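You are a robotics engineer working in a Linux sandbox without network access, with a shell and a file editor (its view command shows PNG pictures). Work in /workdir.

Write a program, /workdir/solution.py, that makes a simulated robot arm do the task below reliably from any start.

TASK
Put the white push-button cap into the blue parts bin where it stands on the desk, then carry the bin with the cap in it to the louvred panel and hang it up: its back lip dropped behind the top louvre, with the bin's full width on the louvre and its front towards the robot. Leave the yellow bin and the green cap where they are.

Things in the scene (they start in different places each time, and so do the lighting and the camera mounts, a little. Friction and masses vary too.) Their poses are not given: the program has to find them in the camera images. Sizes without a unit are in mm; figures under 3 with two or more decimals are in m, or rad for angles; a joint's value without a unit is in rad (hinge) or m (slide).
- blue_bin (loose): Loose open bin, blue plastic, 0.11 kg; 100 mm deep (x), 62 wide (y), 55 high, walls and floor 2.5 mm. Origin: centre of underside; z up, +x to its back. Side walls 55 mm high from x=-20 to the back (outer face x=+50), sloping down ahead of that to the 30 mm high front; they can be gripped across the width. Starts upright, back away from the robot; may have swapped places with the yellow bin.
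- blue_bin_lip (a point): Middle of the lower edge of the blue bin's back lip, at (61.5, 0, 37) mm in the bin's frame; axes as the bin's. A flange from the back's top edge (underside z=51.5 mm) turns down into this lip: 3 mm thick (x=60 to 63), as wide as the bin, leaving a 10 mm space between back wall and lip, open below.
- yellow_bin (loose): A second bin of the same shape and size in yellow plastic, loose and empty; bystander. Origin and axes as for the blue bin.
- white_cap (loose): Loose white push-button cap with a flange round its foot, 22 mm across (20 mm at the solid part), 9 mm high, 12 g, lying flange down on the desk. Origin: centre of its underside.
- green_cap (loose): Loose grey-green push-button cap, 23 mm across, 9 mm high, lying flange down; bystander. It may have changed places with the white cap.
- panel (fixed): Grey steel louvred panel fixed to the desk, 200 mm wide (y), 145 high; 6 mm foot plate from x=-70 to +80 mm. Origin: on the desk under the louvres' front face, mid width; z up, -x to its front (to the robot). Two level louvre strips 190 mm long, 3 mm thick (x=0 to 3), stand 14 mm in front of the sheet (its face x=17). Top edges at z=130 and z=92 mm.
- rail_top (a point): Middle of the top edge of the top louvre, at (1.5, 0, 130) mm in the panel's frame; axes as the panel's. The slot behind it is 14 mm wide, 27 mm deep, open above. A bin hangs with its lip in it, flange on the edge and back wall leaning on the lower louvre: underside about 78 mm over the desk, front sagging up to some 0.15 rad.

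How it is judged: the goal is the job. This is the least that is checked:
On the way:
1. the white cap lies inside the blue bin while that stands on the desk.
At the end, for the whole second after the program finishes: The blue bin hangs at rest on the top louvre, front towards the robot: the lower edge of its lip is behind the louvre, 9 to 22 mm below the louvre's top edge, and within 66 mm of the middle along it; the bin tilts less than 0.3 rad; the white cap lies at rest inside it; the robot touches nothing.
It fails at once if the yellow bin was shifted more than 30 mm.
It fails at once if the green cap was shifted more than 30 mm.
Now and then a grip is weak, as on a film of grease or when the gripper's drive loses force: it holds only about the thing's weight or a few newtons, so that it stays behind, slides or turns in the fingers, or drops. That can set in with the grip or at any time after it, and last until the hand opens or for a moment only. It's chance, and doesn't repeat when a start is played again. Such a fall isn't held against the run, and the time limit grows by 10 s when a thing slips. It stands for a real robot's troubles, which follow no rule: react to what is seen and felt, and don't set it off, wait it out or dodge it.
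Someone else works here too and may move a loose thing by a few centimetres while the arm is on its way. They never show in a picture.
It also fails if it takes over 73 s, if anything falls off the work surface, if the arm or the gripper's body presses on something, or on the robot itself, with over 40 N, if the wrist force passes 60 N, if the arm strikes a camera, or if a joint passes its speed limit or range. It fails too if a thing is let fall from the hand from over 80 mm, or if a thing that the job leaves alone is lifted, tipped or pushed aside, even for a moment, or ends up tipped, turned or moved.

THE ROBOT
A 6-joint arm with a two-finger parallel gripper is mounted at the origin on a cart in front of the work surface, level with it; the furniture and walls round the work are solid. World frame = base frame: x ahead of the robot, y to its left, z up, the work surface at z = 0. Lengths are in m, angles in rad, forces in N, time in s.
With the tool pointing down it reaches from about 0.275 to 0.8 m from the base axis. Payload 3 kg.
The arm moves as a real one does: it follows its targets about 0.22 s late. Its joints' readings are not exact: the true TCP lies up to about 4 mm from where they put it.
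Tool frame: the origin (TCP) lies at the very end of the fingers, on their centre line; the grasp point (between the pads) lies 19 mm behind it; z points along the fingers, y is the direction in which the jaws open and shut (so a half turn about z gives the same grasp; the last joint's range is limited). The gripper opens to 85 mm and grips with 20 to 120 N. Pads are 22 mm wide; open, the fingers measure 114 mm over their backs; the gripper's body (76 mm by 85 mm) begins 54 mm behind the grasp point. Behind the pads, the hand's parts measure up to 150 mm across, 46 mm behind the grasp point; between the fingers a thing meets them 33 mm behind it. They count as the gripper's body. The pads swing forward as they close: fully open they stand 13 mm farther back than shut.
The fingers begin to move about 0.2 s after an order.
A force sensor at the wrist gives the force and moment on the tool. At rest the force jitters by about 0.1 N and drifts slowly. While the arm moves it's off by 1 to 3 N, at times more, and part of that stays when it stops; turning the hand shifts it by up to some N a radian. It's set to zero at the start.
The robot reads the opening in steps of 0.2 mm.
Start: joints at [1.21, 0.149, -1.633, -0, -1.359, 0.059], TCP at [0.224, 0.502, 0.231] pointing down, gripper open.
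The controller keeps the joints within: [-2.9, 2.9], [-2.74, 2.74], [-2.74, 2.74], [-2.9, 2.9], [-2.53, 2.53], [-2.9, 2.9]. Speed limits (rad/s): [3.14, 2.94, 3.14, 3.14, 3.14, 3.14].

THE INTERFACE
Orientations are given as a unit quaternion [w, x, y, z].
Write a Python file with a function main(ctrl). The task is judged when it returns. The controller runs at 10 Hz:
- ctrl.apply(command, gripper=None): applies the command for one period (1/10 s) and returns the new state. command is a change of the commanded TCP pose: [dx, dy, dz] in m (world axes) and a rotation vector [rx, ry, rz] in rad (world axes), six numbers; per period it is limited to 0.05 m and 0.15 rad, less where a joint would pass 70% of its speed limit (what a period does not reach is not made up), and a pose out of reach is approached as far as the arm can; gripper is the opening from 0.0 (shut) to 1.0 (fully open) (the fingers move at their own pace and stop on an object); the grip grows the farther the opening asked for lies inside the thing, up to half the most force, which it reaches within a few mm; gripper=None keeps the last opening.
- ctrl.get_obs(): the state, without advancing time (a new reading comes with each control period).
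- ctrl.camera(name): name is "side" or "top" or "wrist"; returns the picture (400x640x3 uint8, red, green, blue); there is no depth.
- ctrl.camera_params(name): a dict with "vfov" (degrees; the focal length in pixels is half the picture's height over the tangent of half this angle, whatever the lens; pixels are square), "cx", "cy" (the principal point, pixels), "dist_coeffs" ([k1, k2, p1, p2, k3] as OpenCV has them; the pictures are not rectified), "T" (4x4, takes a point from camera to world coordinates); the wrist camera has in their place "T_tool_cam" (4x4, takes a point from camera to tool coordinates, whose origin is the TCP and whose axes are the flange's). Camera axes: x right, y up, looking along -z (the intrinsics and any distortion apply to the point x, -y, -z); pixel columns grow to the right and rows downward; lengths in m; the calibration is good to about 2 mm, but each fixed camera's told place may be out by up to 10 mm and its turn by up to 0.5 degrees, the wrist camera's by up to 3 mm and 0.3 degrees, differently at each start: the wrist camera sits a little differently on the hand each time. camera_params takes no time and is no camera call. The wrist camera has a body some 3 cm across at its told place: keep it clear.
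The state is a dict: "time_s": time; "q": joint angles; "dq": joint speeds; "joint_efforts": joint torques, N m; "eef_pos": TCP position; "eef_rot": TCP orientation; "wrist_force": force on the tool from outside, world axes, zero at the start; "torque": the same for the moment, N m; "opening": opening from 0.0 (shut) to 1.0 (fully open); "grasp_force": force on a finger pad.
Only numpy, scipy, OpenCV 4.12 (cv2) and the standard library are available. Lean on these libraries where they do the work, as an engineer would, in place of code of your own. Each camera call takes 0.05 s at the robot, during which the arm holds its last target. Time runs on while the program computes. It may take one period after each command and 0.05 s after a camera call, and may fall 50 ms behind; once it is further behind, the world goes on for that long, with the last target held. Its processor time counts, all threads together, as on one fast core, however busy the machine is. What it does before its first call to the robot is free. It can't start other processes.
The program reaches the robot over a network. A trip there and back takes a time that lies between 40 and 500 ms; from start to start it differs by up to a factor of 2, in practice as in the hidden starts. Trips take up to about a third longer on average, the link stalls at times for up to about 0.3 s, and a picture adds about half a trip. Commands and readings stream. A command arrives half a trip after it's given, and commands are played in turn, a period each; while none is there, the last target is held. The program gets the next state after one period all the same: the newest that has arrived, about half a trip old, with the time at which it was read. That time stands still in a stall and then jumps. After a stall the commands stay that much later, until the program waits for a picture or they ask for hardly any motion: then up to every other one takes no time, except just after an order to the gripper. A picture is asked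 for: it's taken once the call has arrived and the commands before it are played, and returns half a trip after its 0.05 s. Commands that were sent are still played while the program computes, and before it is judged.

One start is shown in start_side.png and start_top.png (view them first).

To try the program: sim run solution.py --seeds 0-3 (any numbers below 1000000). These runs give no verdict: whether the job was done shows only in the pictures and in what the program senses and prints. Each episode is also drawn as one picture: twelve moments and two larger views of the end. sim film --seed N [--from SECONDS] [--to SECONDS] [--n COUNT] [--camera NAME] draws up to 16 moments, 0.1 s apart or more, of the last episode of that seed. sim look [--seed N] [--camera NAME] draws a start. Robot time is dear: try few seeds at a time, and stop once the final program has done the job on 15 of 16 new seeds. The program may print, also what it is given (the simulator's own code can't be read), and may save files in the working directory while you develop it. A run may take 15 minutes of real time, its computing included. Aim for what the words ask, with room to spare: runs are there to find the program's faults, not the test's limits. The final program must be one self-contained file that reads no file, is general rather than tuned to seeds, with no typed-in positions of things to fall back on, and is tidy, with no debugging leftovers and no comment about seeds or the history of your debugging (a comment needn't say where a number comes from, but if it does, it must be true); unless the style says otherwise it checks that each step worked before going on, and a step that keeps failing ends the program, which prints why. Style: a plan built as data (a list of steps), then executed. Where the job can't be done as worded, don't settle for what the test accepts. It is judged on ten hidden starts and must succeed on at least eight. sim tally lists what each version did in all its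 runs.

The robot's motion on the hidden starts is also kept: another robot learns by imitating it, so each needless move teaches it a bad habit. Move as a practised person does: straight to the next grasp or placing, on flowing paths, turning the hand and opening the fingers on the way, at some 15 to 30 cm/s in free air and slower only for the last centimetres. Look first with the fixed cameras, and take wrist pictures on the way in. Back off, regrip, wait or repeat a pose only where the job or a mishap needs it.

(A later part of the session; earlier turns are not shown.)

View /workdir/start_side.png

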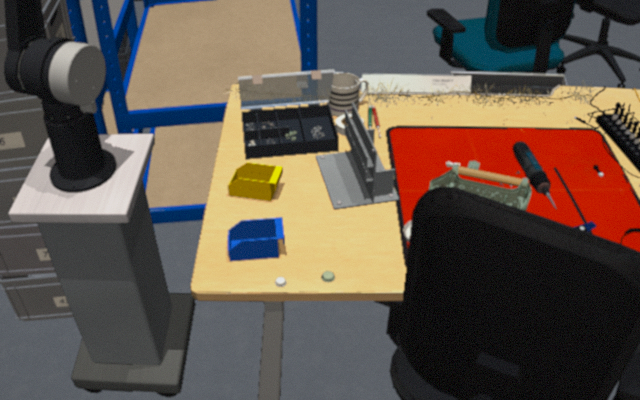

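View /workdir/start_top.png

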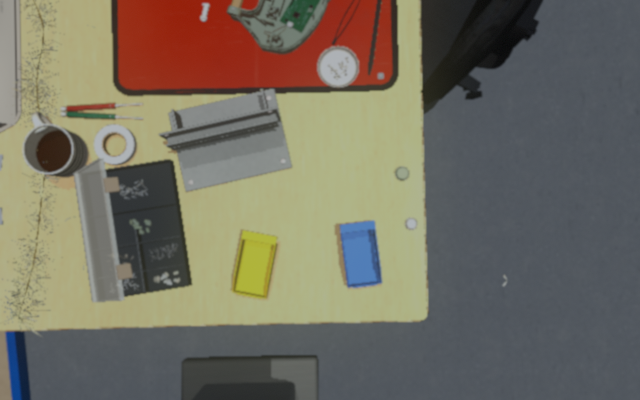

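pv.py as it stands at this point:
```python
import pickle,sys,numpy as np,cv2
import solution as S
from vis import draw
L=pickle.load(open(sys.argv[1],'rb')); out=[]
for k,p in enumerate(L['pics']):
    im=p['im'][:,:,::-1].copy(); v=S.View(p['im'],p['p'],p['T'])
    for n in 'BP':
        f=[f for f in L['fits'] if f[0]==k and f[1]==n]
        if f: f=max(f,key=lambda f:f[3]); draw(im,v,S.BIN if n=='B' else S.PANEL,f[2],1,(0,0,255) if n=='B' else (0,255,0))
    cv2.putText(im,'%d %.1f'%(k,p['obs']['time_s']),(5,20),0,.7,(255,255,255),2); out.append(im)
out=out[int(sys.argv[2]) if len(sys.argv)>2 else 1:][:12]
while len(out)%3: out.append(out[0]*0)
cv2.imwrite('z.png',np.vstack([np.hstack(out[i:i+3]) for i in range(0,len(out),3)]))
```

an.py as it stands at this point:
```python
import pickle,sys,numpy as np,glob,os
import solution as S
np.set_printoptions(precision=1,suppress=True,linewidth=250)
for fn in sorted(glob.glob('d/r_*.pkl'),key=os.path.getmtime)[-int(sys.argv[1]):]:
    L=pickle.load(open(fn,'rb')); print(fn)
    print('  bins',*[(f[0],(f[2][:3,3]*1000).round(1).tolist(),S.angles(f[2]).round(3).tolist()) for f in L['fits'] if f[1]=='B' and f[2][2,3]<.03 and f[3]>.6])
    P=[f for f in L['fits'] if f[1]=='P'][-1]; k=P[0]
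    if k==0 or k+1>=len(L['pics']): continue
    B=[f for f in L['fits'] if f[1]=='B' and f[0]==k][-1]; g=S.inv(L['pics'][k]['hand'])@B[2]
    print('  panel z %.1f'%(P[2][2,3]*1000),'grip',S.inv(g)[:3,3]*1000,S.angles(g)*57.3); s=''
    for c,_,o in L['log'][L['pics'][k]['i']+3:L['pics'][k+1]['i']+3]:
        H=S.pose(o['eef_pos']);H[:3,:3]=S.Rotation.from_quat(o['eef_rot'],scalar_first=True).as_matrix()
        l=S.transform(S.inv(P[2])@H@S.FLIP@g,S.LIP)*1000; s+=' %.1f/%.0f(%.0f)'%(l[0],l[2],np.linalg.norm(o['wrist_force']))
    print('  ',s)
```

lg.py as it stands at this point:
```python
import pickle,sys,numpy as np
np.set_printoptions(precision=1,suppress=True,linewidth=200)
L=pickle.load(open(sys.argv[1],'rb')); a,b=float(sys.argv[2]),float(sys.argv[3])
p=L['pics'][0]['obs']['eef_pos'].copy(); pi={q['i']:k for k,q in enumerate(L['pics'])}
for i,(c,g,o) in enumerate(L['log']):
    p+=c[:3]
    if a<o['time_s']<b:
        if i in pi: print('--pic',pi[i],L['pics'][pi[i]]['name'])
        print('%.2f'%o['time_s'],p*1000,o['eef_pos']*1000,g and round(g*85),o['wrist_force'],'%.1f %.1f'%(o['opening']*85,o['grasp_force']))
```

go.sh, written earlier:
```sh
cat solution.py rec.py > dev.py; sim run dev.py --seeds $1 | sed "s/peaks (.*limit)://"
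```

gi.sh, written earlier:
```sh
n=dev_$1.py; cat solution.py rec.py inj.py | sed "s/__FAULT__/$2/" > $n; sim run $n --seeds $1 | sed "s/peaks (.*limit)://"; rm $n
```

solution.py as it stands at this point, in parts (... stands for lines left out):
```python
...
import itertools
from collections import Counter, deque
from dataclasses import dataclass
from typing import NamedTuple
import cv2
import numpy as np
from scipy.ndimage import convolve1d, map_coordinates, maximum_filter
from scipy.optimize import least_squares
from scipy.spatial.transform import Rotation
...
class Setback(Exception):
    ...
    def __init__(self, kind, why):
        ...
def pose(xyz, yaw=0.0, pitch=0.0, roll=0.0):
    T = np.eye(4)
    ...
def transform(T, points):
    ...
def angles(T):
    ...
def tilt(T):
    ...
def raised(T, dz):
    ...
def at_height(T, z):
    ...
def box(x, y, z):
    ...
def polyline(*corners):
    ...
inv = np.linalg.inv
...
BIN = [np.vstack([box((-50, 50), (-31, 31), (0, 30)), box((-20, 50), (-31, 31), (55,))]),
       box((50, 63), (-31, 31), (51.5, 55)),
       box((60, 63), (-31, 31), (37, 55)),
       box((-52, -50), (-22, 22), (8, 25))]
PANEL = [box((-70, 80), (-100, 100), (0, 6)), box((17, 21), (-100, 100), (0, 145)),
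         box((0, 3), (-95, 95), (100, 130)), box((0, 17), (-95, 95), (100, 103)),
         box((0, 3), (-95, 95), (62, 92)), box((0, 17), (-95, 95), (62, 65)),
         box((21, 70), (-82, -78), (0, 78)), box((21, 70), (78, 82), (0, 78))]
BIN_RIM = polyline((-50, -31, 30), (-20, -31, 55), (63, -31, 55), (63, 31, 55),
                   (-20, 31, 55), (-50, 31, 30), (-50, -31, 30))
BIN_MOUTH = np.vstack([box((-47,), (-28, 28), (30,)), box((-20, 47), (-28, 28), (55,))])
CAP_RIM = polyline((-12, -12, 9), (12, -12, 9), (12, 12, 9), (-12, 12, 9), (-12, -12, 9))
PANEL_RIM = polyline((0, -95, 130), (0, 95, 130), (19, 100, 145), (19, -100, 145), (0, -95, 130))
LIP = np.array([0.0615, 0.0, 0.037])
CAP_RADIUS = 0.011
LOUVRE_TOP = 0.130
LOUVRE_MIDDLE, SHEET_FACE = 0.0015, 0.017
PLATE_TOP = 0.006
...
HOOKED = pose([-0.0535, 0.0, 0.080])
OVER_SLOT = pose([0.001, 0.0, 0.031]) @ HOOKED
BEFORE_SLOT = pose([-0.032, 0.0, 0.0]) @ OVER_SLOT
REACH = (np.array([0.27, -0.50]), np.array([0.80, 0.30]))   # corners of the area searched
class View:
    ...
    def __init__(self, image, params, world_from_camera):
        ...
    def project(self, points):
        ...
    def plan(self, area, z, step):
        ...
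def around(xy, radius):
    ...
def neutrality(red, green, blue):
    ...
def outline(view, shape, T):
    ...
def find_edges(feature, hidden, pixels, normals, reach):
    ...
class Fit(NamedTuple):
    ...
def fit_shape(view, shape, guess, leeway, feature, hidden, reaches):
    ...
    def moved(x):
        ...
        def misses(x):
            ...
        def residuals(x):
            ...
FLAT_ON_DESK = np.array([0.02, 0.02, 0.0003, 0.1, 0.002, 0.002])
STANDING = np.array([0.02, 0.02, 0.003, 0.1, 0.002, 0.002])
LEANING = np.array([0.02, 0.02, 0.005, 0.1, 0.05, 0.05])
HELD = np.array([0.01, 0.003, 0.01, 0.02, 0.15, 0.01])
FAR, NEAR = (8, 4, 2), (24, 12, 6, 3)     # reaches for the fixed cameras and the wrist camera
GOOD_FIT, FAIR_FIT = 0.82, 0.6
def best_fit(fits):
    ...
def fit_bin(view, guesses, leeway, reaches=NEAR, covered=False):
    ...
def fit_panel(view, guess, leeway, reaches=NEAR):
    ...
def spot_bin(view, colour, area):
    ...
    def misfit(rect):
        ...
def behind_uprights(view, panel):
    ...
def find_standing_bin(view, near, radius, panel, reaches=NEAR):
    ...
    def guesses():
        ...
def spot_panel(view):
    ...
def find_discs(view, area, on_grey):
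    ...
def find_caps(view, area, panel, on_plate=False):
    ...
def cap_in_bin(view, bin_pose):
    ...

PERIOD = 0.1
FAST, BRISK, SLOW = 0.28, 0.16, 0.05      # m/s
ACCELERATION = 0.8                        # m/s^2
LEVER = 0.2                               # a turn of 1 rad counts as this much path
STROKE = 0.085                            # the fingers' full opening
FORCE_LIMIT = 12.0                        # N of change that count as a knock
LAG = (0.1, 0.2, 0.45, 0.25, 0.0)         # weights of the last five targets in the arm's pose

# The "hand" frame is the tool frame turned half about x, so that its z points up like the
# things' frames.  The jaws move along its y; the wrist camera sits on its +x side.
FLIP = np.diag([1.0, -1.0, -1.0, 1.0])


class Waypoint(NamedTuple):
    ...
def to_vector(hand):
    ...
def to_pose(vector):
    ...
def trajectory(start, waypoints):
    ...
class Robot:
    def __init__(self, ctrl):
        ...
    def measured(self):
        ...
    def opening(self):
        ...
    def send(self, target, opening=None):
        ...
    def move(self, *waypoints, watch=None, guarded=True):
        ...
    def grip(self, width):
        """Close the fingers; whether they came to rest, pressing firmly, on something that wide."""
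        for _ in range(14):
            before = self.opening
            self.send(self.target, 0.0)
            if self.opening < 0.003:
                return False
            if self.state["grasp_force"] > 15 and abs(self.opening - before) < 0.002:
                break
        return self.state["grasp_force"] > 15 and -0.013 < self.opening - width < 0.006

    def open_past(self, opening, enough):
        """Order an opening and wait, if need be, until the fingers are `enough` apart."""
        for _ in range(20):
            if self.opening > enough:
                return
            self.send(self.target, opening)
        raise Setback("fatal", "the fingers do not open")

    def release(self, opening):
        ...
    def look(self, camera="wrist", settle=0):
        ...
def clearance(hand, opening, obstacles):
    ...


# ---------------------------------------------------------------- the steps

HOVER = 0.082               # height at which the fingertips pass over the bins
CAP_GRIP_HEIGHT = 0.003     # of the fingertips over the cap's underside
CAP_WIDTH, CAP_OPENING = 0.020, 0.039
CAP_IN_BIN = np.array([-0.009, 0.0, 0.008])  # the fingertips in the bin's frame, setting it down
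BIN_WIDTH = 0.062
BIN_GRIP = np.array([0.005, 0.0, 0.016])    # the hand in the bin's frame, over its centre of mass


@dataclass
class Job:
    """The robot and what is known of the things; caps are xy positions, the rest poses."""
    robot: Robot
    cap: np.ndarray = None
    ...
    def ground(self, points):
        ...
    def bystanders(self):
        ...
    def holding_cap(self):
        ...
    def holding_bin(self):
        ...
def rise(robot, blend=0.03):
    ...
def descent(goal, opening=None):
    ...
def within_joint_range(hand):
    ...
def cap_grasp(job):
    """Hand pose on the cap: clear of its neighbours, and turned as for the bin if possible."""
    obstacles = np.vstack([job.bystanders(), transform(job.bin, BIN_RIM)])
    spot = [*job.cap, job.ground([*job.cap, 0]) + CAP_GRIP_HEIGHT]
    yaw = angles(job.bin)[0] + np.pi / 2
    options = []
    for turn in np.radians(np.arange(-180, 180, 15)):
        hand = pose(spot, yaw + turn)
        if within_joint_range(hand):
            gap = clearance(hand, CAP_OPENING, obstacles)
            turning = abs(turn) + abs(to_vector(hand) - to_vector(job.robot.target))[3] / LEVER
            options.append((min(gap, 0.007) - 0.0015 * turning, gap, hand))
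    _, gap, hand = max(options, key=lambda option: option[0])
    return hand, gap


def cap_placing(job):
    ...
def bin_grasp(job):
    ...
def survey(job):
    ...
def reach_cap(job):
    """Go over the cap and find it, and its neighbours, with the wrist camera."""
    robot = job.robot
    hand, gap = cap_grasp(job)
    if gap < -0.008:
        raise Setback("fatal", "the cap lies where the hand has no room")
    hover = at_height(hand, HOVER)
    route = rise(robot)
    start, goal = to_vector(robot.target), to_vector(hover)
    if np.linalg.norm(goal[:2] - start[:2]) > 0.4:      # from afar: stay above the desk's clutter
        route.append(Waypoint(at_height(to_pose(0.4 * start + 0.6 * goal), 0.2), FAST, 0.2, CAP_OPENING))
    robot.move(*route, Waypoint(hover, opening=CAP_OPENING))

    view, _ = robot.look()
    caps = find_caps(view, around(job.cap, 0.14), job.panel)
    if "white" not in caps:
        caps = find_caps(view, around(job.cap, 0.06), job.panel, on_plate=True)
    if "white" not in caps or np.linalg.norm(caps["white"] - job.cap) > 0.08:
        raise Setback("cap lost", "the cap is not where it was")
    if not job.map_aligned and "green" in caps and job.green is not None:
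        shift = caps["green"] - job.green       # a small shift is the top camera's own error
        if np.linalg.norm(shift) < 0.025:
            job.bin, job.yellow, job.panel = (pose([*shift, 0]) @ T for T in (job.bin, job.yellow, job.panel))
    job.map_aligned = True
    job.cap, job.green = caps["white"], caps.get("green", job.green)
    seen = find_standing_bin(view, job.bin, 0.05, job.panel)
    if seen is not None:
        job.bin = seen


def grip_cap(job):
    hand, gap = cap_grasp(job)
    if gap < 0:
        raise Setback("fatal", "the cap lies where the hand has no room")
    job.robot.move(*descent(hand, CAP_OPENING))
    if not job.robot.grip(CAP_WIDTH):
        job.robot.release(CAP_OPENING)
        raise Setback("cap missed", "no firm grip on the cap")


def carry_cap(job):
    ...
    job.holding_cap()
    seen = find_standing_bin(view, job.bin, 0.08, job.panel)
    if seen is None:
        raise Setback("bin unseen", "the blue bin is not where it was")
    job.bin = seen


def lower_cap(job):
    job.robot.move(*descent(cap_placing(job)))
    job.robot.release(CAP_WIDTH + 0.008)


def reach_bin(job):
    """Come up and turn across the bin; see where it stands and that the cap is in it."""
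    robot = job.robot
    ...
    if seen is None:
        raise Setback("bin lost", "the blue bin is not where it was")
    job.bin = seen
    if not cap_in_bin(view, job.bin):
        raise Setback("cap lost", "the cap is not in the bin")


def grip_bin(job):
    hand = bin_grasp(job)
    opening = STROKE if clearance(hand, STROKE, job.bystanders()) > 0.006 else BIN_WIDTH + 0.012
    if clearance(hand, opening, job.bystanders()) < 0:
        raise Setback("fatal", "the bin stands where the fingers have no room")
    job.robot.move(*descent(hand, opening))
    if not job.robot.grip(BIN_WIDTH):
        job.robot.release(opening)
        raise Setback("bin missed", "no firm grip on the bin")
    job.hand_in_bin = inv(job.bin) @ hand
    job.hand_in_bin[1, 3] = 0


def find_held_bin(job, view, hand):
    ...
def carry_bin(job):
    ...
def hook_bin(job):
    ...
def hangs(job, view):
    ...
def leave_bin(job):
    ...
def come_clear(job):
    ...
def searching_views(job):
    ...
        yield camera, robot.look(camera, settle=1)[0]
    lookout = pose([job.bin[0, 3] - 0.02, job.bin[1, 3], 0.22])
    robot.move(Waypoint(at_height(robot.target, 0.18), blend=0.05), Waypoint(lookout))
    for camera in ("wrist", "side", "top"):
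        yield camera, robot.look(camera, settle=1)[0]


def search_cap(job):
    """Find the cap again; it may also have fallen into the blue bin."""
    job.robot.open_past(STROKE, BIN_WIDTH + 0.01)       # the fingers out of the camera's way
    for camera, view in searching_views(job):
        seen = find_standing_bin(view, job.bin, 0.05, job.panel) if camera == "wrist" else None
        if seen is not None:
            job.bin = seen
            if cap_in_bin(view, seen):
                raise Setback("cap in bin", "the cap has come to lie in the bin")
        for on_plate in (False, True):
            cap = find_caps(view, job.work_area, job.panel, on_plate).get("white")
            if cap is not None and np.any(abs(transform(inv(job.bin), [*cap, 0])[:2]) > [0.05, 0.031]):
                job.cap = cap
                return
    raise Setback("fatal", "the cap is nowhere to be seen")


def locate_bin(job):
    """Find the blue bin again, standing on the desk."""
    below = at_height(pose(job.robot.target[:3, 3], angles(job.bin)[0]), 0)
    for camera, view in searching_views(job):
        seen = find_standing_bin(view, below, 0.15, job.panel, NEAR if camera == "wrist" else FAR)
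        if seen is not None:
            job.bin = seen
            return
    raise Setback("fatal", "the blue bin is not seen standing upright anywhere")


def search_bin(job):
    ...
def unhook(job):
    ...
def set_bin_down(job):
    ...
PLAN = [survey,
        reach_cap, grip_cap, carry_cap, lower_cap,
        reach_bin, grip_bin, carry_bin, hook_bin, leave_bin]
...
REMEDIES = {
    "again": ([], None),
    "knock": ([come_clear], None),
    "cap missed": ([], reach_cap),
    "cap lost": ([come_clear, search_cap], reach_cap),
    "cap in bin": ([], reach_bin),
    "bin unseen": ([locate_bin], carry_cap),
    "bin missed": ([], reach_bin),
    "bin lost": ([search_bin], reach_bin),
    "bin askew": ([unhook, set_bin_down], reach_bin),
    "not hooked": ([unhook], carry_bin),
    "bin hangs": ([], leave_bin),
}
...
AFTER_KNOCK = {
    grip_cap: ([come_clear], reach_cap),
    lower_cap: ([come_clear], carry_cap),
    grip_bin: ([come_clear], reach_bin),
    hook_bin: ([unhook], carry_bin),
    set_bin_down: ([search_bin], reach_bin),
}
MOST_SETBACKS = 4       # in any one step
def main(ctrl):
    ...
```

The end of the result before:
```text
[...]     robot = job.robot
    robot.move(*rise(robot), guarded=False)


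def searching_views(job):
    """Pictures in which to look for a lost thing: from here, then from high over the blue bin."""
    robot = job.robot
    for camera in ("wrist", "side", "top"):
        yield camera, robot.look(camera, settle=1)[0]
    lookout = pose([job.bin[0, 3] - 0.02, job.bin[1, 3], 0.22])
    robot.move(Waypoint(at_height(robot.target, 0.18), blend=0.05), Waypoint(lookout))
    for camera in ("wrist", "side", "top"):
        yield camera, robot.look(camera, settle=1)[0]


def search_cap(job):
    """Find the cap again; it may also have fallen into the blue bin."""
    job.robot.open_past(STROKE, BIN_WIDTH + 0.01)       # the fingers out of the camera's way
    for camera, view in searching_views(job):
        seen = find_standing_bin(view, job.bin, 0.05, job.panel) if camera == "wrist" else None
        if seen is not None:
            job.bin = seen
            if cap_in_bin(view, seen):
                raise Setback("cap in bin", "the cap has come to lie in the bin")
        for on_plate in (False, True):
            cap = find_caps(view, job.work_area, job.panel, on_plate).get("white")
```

```bash
cd /workdir; python3 - <<'E'
s=open('solution.py').read()
def rep(a,b,n=None):
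    global s
    assert a in s,a
    s=s.replace(a,b)
a=s.index('def search_cap'); b=s.index('def locate_bin')
s=s[:a]+'''def search_cap(job):
    """Find the cap again; it may also have fallen into the blue bin."""
    robot = job.robot
    robot.open_past(CAP_OPENING, CAP_WIDTH)
    for camera, view in searching_views(job):
        caps = (find_caps(view, job.work_area, job.panel) | {}).get("white")
        if caps is None:
            caps = find_caps(view, job.work_area, job.panel, on_plate=True).get("white")
        if caps is not None and np.any(abs(transform(inv(job.bin), [*caps, 0])[:2]) > [0.05, 0.031]):
            job.cap = caps
            return
        if camera == "wrist":
            clear_view = robot.target[2, 3] > 2 * HOVER     # no finger pad in front of the bin
            if caps is not None or (clear_view and cap_in_bin(view, job.bin)):
                raise Setback("cap in bin", "the cap has come to lie in the bin")
    raise Setback("fatal", "the cap is nowhere to be seen")


'''.replace('(find_caps(view, job.work_area, job.panel) | {})','find_caps(view, job.work_area, job.panel)').replace('caps =','cap =').replace('caps is','cap is').replace('*caps','*cap').replace('= caps','= cap')+s[b:]
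rep('''CAP_RIM = polyline((-12, -12, 9), (12, -12, 9), (12, 12, 9), (-12, 12, 9), (-12, -12, 9))''','''CAP_RIM = np.array([[0.013 * np.cos(a), 0.013 * np.sin(a), 0.009] for a in np.arange(24) * np.pi / 12])''')
rep('''    for turn in np.radians(np.arange(-180, 180, 15)):
        hand = pose(spot, yaw + turn)
        if within_joint_range(hand):
            gap = clearance(hand, CAP_OPENING, obstacles)
            turning = abs(turn) + abs(to_vector(hand) - to_vector(job.robot.target))[3] / LEVER
            options.append((min(gap, 0.007) - 0.0015 * turning, gap, hand))
''','''    for turn in np.radians(np.arange(-180, 180, 15)):
        centred = pose(spot, yaw + turn)
        if not within_joint_range(centred):
            continue
        turning = abs(turn) + abs(to_vector(centred) - to_vector(job.robot.target))[3] / LEVER
        for aside in (0.0, -0.004, 0.004):      # along the pads
            hand = centred @ pose([aside, 0, 0])
            gap = clearance(hand, CAP_OPENING, obstacles)
            options.append((min(gap, 0.007) - 0.0015 * turning - 0.7 * abs(aside), gap, hand))
''')
rep('''    seen = find_standing_bin(view, job.bin, 0.05, job.panel)
    if seen is not None:
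        job.bin = seen


def grip_cap''','''    seen = fit_bin(view, [at_height(job.bin, 0)], STANDING)     # it may be out of the picture
    if seen is not None:
        job.bin = seen


def grip_cap''')
rep('''        for _ in range(14):
            before = self.opening
            self.send(self.target, 0.0)
            if self.opening < 0.003:
                return False
            if self.state["grasp_force"] > 15 and abs(self.opening - before) < 0.002:
                break
''','''        for _ in range(20):
            before, then = self.opening, self.state["time_s"]
            self.send(self.target, 0.0)
            at_rest = self.state["time_s"] - then > 0.05 and abs(self.opening - before) < 0.001
            if at_rest and self.opening < width + 0.006:
                break
''')
rep("over its centre of mass","near its centre of mass")
rep('''CAP_IN_BIN = np.array([-0.009, 0.0, 0.008])  # the fingertips in the bin's frame, setting it down
BIN_WIDTH = 0.062
BIN_GRIP = np.array([0.005, 0.0, 0.016])    #''','''BIN_WIDTH = 0.062
CAP_IN_BIN = np.array([-0.009, 0.0, 0.008])     # the hand in the bin's frame, setting the cap down
BIN_GRIP = np.array([0.005, 0.0, 0.016])        #''')
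rep('''def grip_cap(job):
''','''def grip_cap(job):
    """Come down on the cap and close the fingers on it."""
''')
rep('''def lower_cap(job):
''','''def lower_cap(job):
    """Set the cap down on the bin's floor; the next step sees whether it lies there."""
''')
rep('''def grip_bin(job):
''','''def grip_bin(job):
    """Come down across the bin's side walls and close the fingers on them."""
''')
rep('''            job.bin, job.yellow, job.panel = (pose([*shift, 0]) @ T for T in (job.bin, job.yellow, job.panel))
''','''            error = pose([*shift, 0])
            job.bin, job.yellow, job.panel = error @ job.bin, error @ job.yellow, error @ job.panel
''')
rep("LAG = (0.1, 0.2, 0.45, 0.25, 0.0)         # weights of the last five targets in the arm's pose","LAG = (0.1, 0.2, 0.45, 0.25, 0.0)         # the arm's pose as a mean of the last five targets")
open('solution.py','w').write(s)
E
sed -n '/^def search_cap/,/^def locate/p' solution.py; awk 'length>112' solution.py
sh gi.sh 41 "('carry_cap',2,3,.03)" > o1 & sh gi.sh 39 "('hook_bin',3,3,.072)" > o2 & sh gi.sh 15 "('carry_bin',5,3,.072)" > o3; wait; cat o1 o2 o3 | grep -v '^1 run'
```

```text
def search_cap(job):
    """Find the cap again; it may also have fallen into the blue bin."""
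    robot = job.robot
    robot.open_past(CAP_OPENING, CAP_WIDTH)
    for camera, view in searching_views(job):
        cap = find_caps(view, job.work_area, job.panel).get("white")
        if cap is None:
            cap = find_caps(view, job.work_area, job.panel, on_plate=True).get("white")
        if cap is not None and np.any(abs(transform(inv(job.bin), [*cap, 0])[:2]) > [0.05, 0.031]):
            job.cap = cap
            return
        if camera == "wrist":
            clear_view = robot.target[2, 3] > 2 * HOVER     # no finger pad in front of the bin
            if cap is not None or (clear_view and cap_in_bin(view, job.bin)):
                raise Setback("cap in bin", "the cap has come to lie in the bin")
    raise Setback("fatal", "the cap is nowhere to be seen")


def locate_bin(job):
seed 41: ran (26.4 s, 0.58 s of it while the program computed)
   {'wrist_N': 29.36, 'joint_speed': 0.42}; upsets: ['white_cap was moved 15 mm at 3.7 s']
  printed:
    injected 7.2083
    7.8 s, carry_cap: the cap has slipped out of the fingers.
    Done: the bin hangs on the top louvre with the cap in it.
    d/r_219260_2916.pkl 0B1.00 0P0.95 1B0.00 3B0.00 4B0.84 5B0.97 6B0.98 6P0.79 6P0.29 6P0.78 6P0.79 6P0.79 7B0.97 8B0.97
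    lip [-24.   -2.2 150.6] [ 0.003 -0.034 -0.003]; lip [  8.7   0.1 119.8] [-0.001 -0.003 -0.001]; lip [  4.2   0.1 117.9] [-0.003 -0.139  0.001]; 
seed 41 drawn, picture: /workdir/pics/film_78_41.png
seed 39: ran (28.37 s, 0.28 s of it while the program computed)
   {'wrist_N': 32.96, 'joint_speed': 0.42}
  printed:
    injected 17.175
    17.8 s, hook_bin: the bin has slipped out of the fingers.
    Done: the bin hangs on the top louvre with the cap in it.
    d/r_219261_2913.pkl 0B0.98 0P0.99 1B0.00 2B0.84 3B0.95 4B0.96 4P0.92 5B0.20 5B0.22 6B0.92 7B0.84 8B1.00 8P0.92 9B0.99 10B0.99
    lip [-23.2  -0.8 142.7] [ 0.004  0.002 -0.002]; lip [  8.5  -0.5 119.6] [-0.002 -0.002 -0.001]; lip [  5.4  -0.8 114. ] [ 0.002 -0.14  -0.001]; 
seed 39 drawn, picture: /workdir/pics/film_79_39.png
seed 15: ran (36.83 s, 0.62 s of it while the program computed)
   {'wrist_N': 26.6, 'joint_speed': 0.43}
  printed:
    injected 15.3167
    15.9 s, carry_bin: the bin has slipped out of the fingers.
    19.0 s, reach_bin: the cap is not in the bin.
    Done: the bin hangs on the top louvre with the cap in it.
    d/r_219287_2918.pkl 0B1.00 0P0.94 1B0.00 2B0.87 3B0.99 4B0.00 4B0.48 4B0.42 4B0.49 4B0.45 5B0.00 5B0.45 5B0.56 5B0.60 5B1.00 6B0.90 9B0.99 10B0.90 11B0.99 12B0.98 12P0.88 13B0.97 14B0.99
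    lip [-24.2   1.  150.9] [ 0.004 -0.032 -0.005]; lip [  8.5   0.3 119.7] [ 0.    -0.002 -0.002]; lip [  4.6  -0.1 118.8] [ 0.    -0.14  -0.001]; 
seed 15 drawn, picture: /workdir/pics/film_80_15.png
```

```bash
cd /workdir; sim run solution.py --seeds 200-215 | sed "s/peaks (.*limit)://" | tee final.txt
```

```text
seed 200: ran (20.92 s, 0.46 s of it while the program computed)
   {'wrist_N': 28.36, 'joint_speed': 0.42}
  printed:
    Done: the bin hangs on the top louvre with the cap in it.
seed 201: ran (26.14 s, 0.62 s of it while the program computed)
   {'wrist_N': 29.14, 'joint_speed': 0.42}
  printed:
    7.5 s, carry_cap: the cap has slipped out of the fingers.
    Done: the bin hangs on the top louvre with the cap in it.
seed 202: ran (20.17 s, 0.49 s of it while the program computed)
   {'wrist_N': 26.27, 'joint_speed': 0.43}
  printed:
    Done: the bin hangs on the top louvre with the cap in it.
seed 203: ran (21.07 s, 0.47 s of it while the program computed)
   {'wrist_N': 33.1, 'joint_speed': 0.42}; upsets: ['white_cap was moved 23 mm at 3.9 s']
  printed:
    Done: the bin hangs on the top louvre with the cap in it.
seed 204: ran (20.81 s, 0.41 s of it while the program computed)
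   {'wrist_N': 27.49, 'joint_speed': 0.42}
  printed:
    Done: the bin hangs on the top louvre with the cap in it.
seed 205: ran (23.64 s, 0.57 s of it while the program computed)
   {'wrist_N': 25.12, 'joint_speed': 0.42}; upsets: ['white_cap was moved 21 mm at 4.0 s']
  printed:
    17.4 s, hook_bin: the hand met something on its way.
    Done: the bin hangs on the top louvre with the cap in it.
seed 206: ran (20.65 s, 0.56 s of it while the program computed)
   {'wrist_N': 23.9, 'joint_speed': 0.41}; upsets: ['white_cap was moved 22 mm at 3.9 s']
  printed:
    Done: the bin hangs on the top louvre with the cap in it.
seed 207: ran (20.2 s, 0.41 s of it while the program computed)
   {'wrist_N': 23.52, 'joint_speed': 0.43}; upsets: ['white_cap was moved 16 mm at 3.6 s']
  printed:
    Done: the bin hangs on the top louvre with the cap in it.
seed 208: ran (22.06 s, 0.97 s of it while the program computed)
   {'wrist_N': 23.29, 'joint_speed': 0.43}
  printed:
    Done: the bin hangs on the top louvre with the cap in it.
seed 209: ran (21.53 s, 0.58 s of it while the program computed)
   {'wrist_N': 23.68, 'joint_speed': 0.43}
  printed:
    Done: the bin hangs on the top louvre with the cap in it.
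seed 210: ran (21.0 s, 0.26 s of it while the program computed)
   {'wrist_N': 22.57, 'joint_speed': 0.43}; upsets: ['white_cap was moved 23 mm at 3.8 s']
  printed:
    Done: the bin hangs on the top louvre with the cap in it.
seed 211: ran (20.4 s, 0.42 s of it while the program computed)
   {'wrist_N': 32.05, 'joint_speed': 0.42}; upsets: ['white_cap was moved 22 mm at 3.8 s']
  printed:
    Done: the bin hangs on the top louvre with the cap in it.
seed 212: ran (20.46 s, 0.37 s of it while the program computed)
   {'wrist_N': 24.79, 'joint_speed': 0.43}
  printed:
    Done: the bin hangs on the top louvre with the cap in it.
seed 213: ran (19.95 s, 0.39 s of it while the program computed)
   {'wrist_N': 29.05, 'joint_speed': 0.42}
  printed:
    Done: the bin hangs on the top louvre with the cap in it.
seed 214: ran (20.35 s, 0.64 s of it while the program computed)
   {'wrist_N': 27.74, 'joint_speed': 0.42}; upsets: ['white_cap was moved 24 mm at 3.9 s']
  printed:
    Done: the bin hangs on the top louvre with the cap in it.
seed 215: ran (6.36 s, 0.15 s of it while the program computed)
   {'wrist_N': 0.9, 'joint_speed': 0.28}; upsets: ['white_cap was moved 25 mm at 3.4 s']
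  printed:
    4.3 s, reach_cap: the cap is not where it was.
    Giving up in reach_cap: the cap lies where the hand has no room.
seed 200 drawn, picture: /workdir/pics/film_96_200.png
seed 201 drawn, picture: /workdir/pics/film_96_201.png
seed 202 drawn, picture: /workdir/pics/film_96_202.png
seed 203 drawn, picture: /workdir/pics/film_96_203.png
seed 204 drawn, picture: /workdir/pics/film_96_204.png
seed 205 drawn, picture: /workdir/pics/film_96_205.png
seed 206 drawn, picture: /workdir/pics/film_96_206.png
seed 207 drawn, picture: /workdir/pics/film_96_207.png
seed 208 drawn, picture: /workdir/pics/film_96_208.png
seed 209 drawn, picture: /workdir/pics/film_96_209.png
seed 210 drawn, picture: /workdir/pics/film_96_210.png
seed 211 drawn, picture: /workdir/pics/film_96_211.png
seed 212 drawn, picture: /workdir/pics/film_96_212.png
seed 213 drawn, picture: /workdir/pics/film_96_213.png
seed 214 drawn, picture: /workdir/pics/film_96_214.png
seed 215 drawn, picture: /workdir/pics/film_96_215.png
16 run
```

```bash
cd /workdir; cp solution.py v1_solution.py; sh go.sh 215 | grep -v drawn; f=$(ls -t d/r_*|head -1); python3 pv.py $f 0; sim film --seed 205 --from 15.6 --to 18 --n 12 --camera wrist
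```

View /workdir/z.png

```text
seed 215: ran (6.86 s, 0.63 s of it while the program computed)
   {'wrist_N': 0.85, 'joint_speed': 0.27}; upsets: ['white_cap was moved 25 mm at 3.9 s']
  printed:
    4.8 s, reach_cap: the cap is not where it was.
    Giving up in reach_cap: the cap lies where the hand has no room.
    d/r_219573_3254.pkl 0B1.00 0P0.85
    lip [-159.5   83.2   37. ] [-0.011  0.     0.   ]; 
1 run
picture: /workdir/pics/part_1_205.png
```

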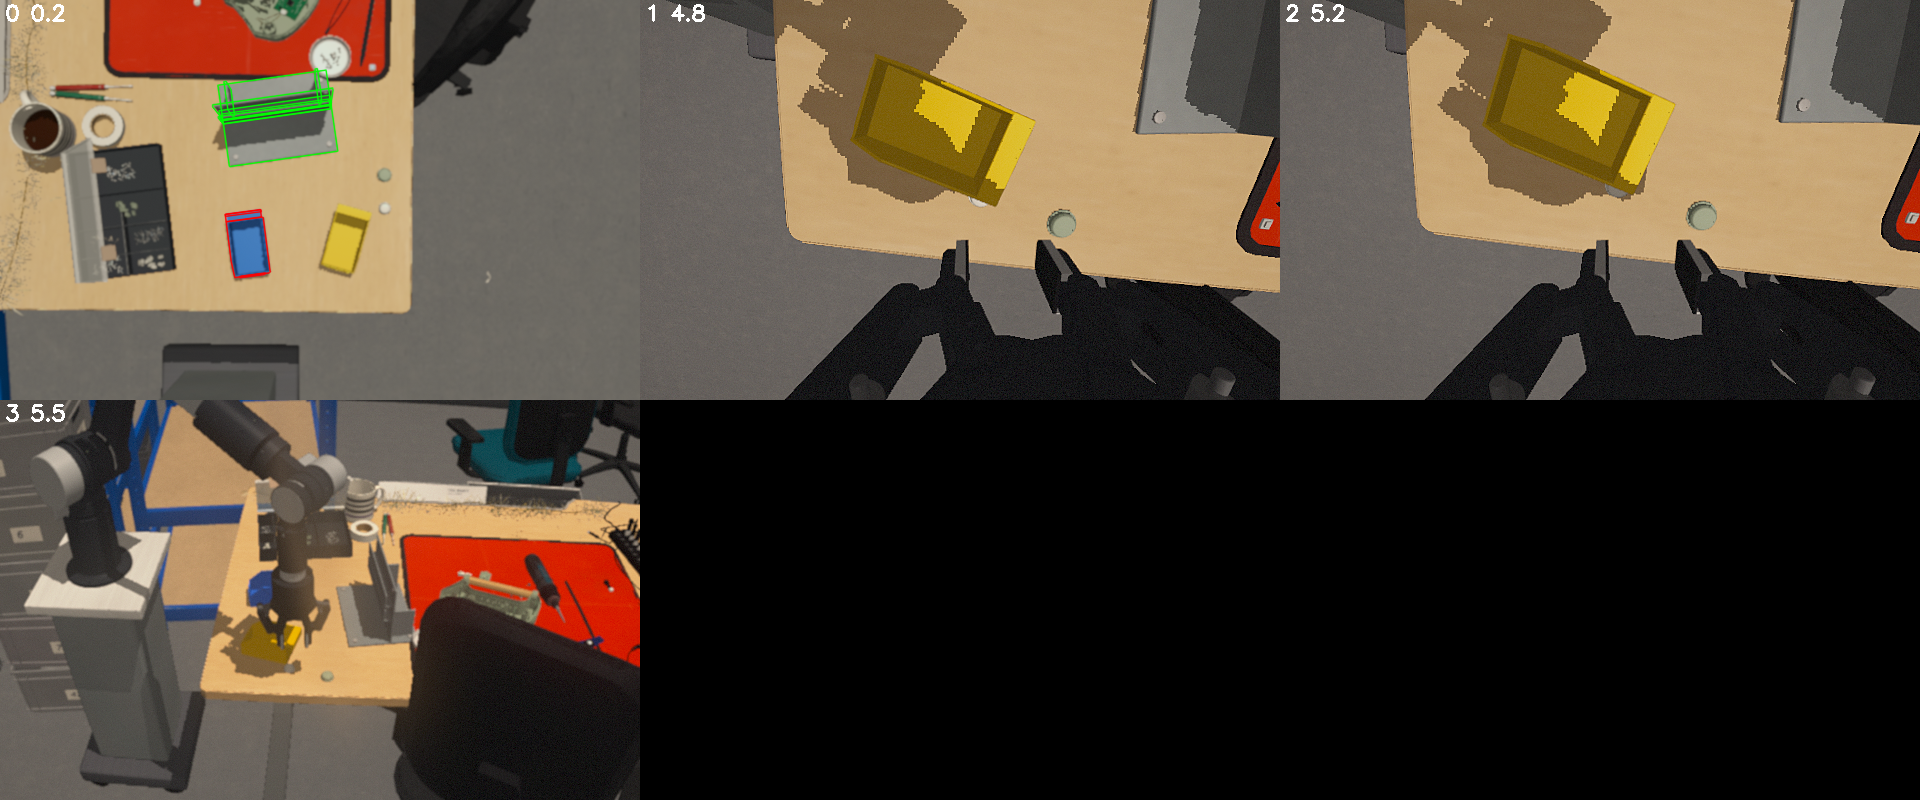

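View /workdir/pics/part_1_205.png

```bash
cd /workdir; sh go.sh 205 | grep -v drawn; python3 an.py 1; python3 lg.py $(ls -t d/r_*|head -1) 15.5 19 | cut -c1-110
```

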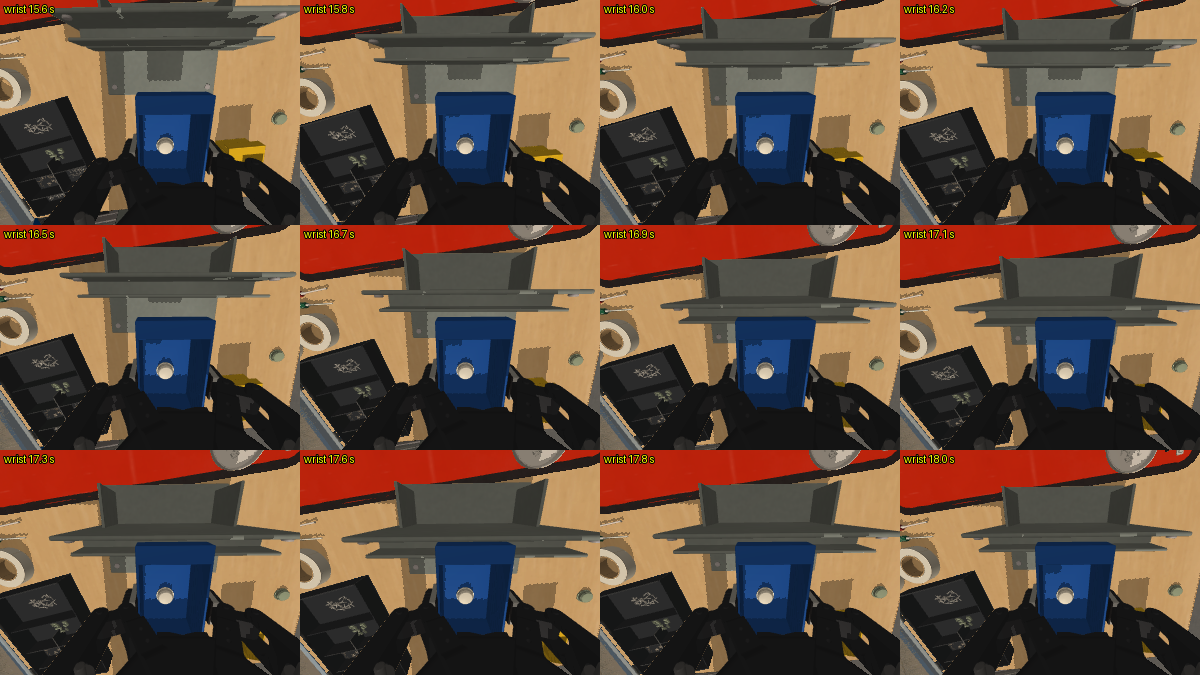

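```text
seed 205: ran (20.36 s, 0.42 s of it while the program computed)
   {'wrist_N': 27.98, 'joint_speed': 0.42}; upsets: ['white_cap was moved 21 mm at 3.8 s']
  printed:
    Done: the bin hangs on the top louvre with the cap in it.
    d/r_219651_3317.pkl 0B1.00 0P0.91 1B1.00 2B0.86 3B0.99 4B0.96 4P0.80 4P0.80 4P0.82 4P0.80 4P0.80 5B0.85 6B0.95
    lip [-27.    1.5 150.7] [ 0.01  -0.051 -0.005]; lip [  9.2   0.4 120.4] [ 0.002 -0.007 -0.003]; lip [  4.1  -0.1 116.7] [-0.002 -0.138 -0.002]; 
1 run
d/r_219651_3317.pkl
  bins (0, [442.9, -93.7, -0.0], [-0.146, -0.0, 0.0]) (1, [440.8, -89.9, -0.5], [-0.143, -0.0, 0.0]) (2, [440.0, -91.1, -0.9], [-0.142, 0.013, -0.003]) (3, [442.0, -91.1, -0.5], [-0.151, 0.035, -0.011])
  panel z -1.4 grip [ 4.4 -1.2 18.2] [ 0.7 -0.7 -0.8]
    -23.7/151(1) -13.4/151(1) -6.6/149(1) -1.2/148(0) 4.7/146(0) 6.2/142(1) 5.9/137(1) 8.6/134(1) 9.9/132(8) 9.8/127(5) 8.7/118(1) 8.5/118(1) 8.3/118(1)
--pic 4 wrist
16.07 [ 601.6 -107.6  127.7] [ 598.3 -106.7  128.2] None [-0.1 -0.1 -1.2] 61.0 65.1
16.18 [ 609.4 -109.1  127.8] [ 598.5 -106.7  128.3] None [-0.5 -0.1 -1.1] 61.0 65.1
16.25 [ 617.8 -110.6  127.8] [ 599.3 -106.7  128.5] None [-0.6 -0.3 -1.2] 61.0 65.1
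16.27 [ 625.5 -111.6  127.6] [ 599.8 -106.8  128.6] None [-0.9  0.1 -1.1] 61.0 65.1
16.46 [ 630.1 -112.3  124.1] [ 609.6 -107.6  129.3] None [-0.2 -0.4 -0.9] 61.0 65.1
16.57 [ 630.8 -112.4  119.4] [ 616.2 -108.2  128.6] None [-0.2 -0.1 -1.3] 61.0 65.1
16.66 [ 630.6 -112.3  114.5] [ 621.4 -108.7  127.9] None [-0.1  0.3 -0.4] 61.0 65.1
16.77 [ 630.4 -112.3  109.6] [ 627.2 -109.4  125.5] None [ 0.3 -0.2 -0.2] 61.0 65.1
16.87 [ 630.2 -112.3  104.8] [ 628.5 -109.6  121.9] None [ 0.3 -0.5 -0.1] 61.0 65.1
16.97 [ 630.1 -112.3   99.9] [ 628.2 -109.5  117.7] None [-0.6 -0.4 -1.1] 61.0 65.1
17.07 [ 630.  -112.3   97.3] [ 631.  -109.9  114.1] None [-0.6 -0.1 -1.1] 61.0 65.1
17.17 [ 630.  -112.3   96.8] [ 632.2 -110.8  111.3] None [-7.3  2.   2.9] 61.0 65.3
17.27 [ 630.  -112.3   96.8] [ 632.  -111.5  106.8] None [-4.4  1.   0.9] 61.0 65.2
--pic 5 wrist
17.63 [ 630.  -112.3   96.8] [ 630.7 -112.1   98.2] 85 [-0.  -0.3 -1.3] 61.0 65.1
17.73 [ 630.  -112.3   96.8] [ 630.5 -112.1   97.9] 85 [-0.1 -0.2 -1.3] 61.0 65.1
17.82 [ 630.  -112.3   96.8] [ 630.4 -112.1   97.7] 85 [ 0.3  0.1 -1.3] 61.0 65.1
17.90 [ 630.  -112.3   96.8] [ 630.3 -112.1   97.7] 85 [ 0.2 -0.2 -0. ] 70.2 0.0
18.02 [ 630.  -112.3   99.9] [ 630.3 -112.1   97.7] None [ 0.1 -0.2  0.2] 84.7 0.0
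18.12 [ 630.  -112.3  108.9] [ 630.3 -112.1   97.7] None [ 0.1 -0.2  0. ] 85.0 0.0
18.23 [ 630.  -112.3  122.5] [ 630.3 -112.1   97.7] None [ 0.2 -0.3  0. ] 85.0 0.0
18.32 [ 630.  -112.3  136.3] [ 629.8 -112.    97.7] None [ 0.7  0.1 -0.3] 85.0 0.0
18.40 [ 630.  -112.3  149.9] [ 626.4 -111.5   99.3] None [ 0.2  0.4 -1.9] 85.0 0.0
18.52 [ 630.  -112.3  158.9] [ 626.7 -111.5  114.6] None [-0.4  0.2 -0.7] 85.0 0.0
18.63 [ 630.  -112.3  161.5] [ 629.3 -111.8  132.7] None [1.1 1.2 0.9] 85.0 0.0
18.72 [ 630.  -112.3  162. ] [ 630.1 -111.9  144.2] None [0.  0.3 0.7] 85.0 0.0
```

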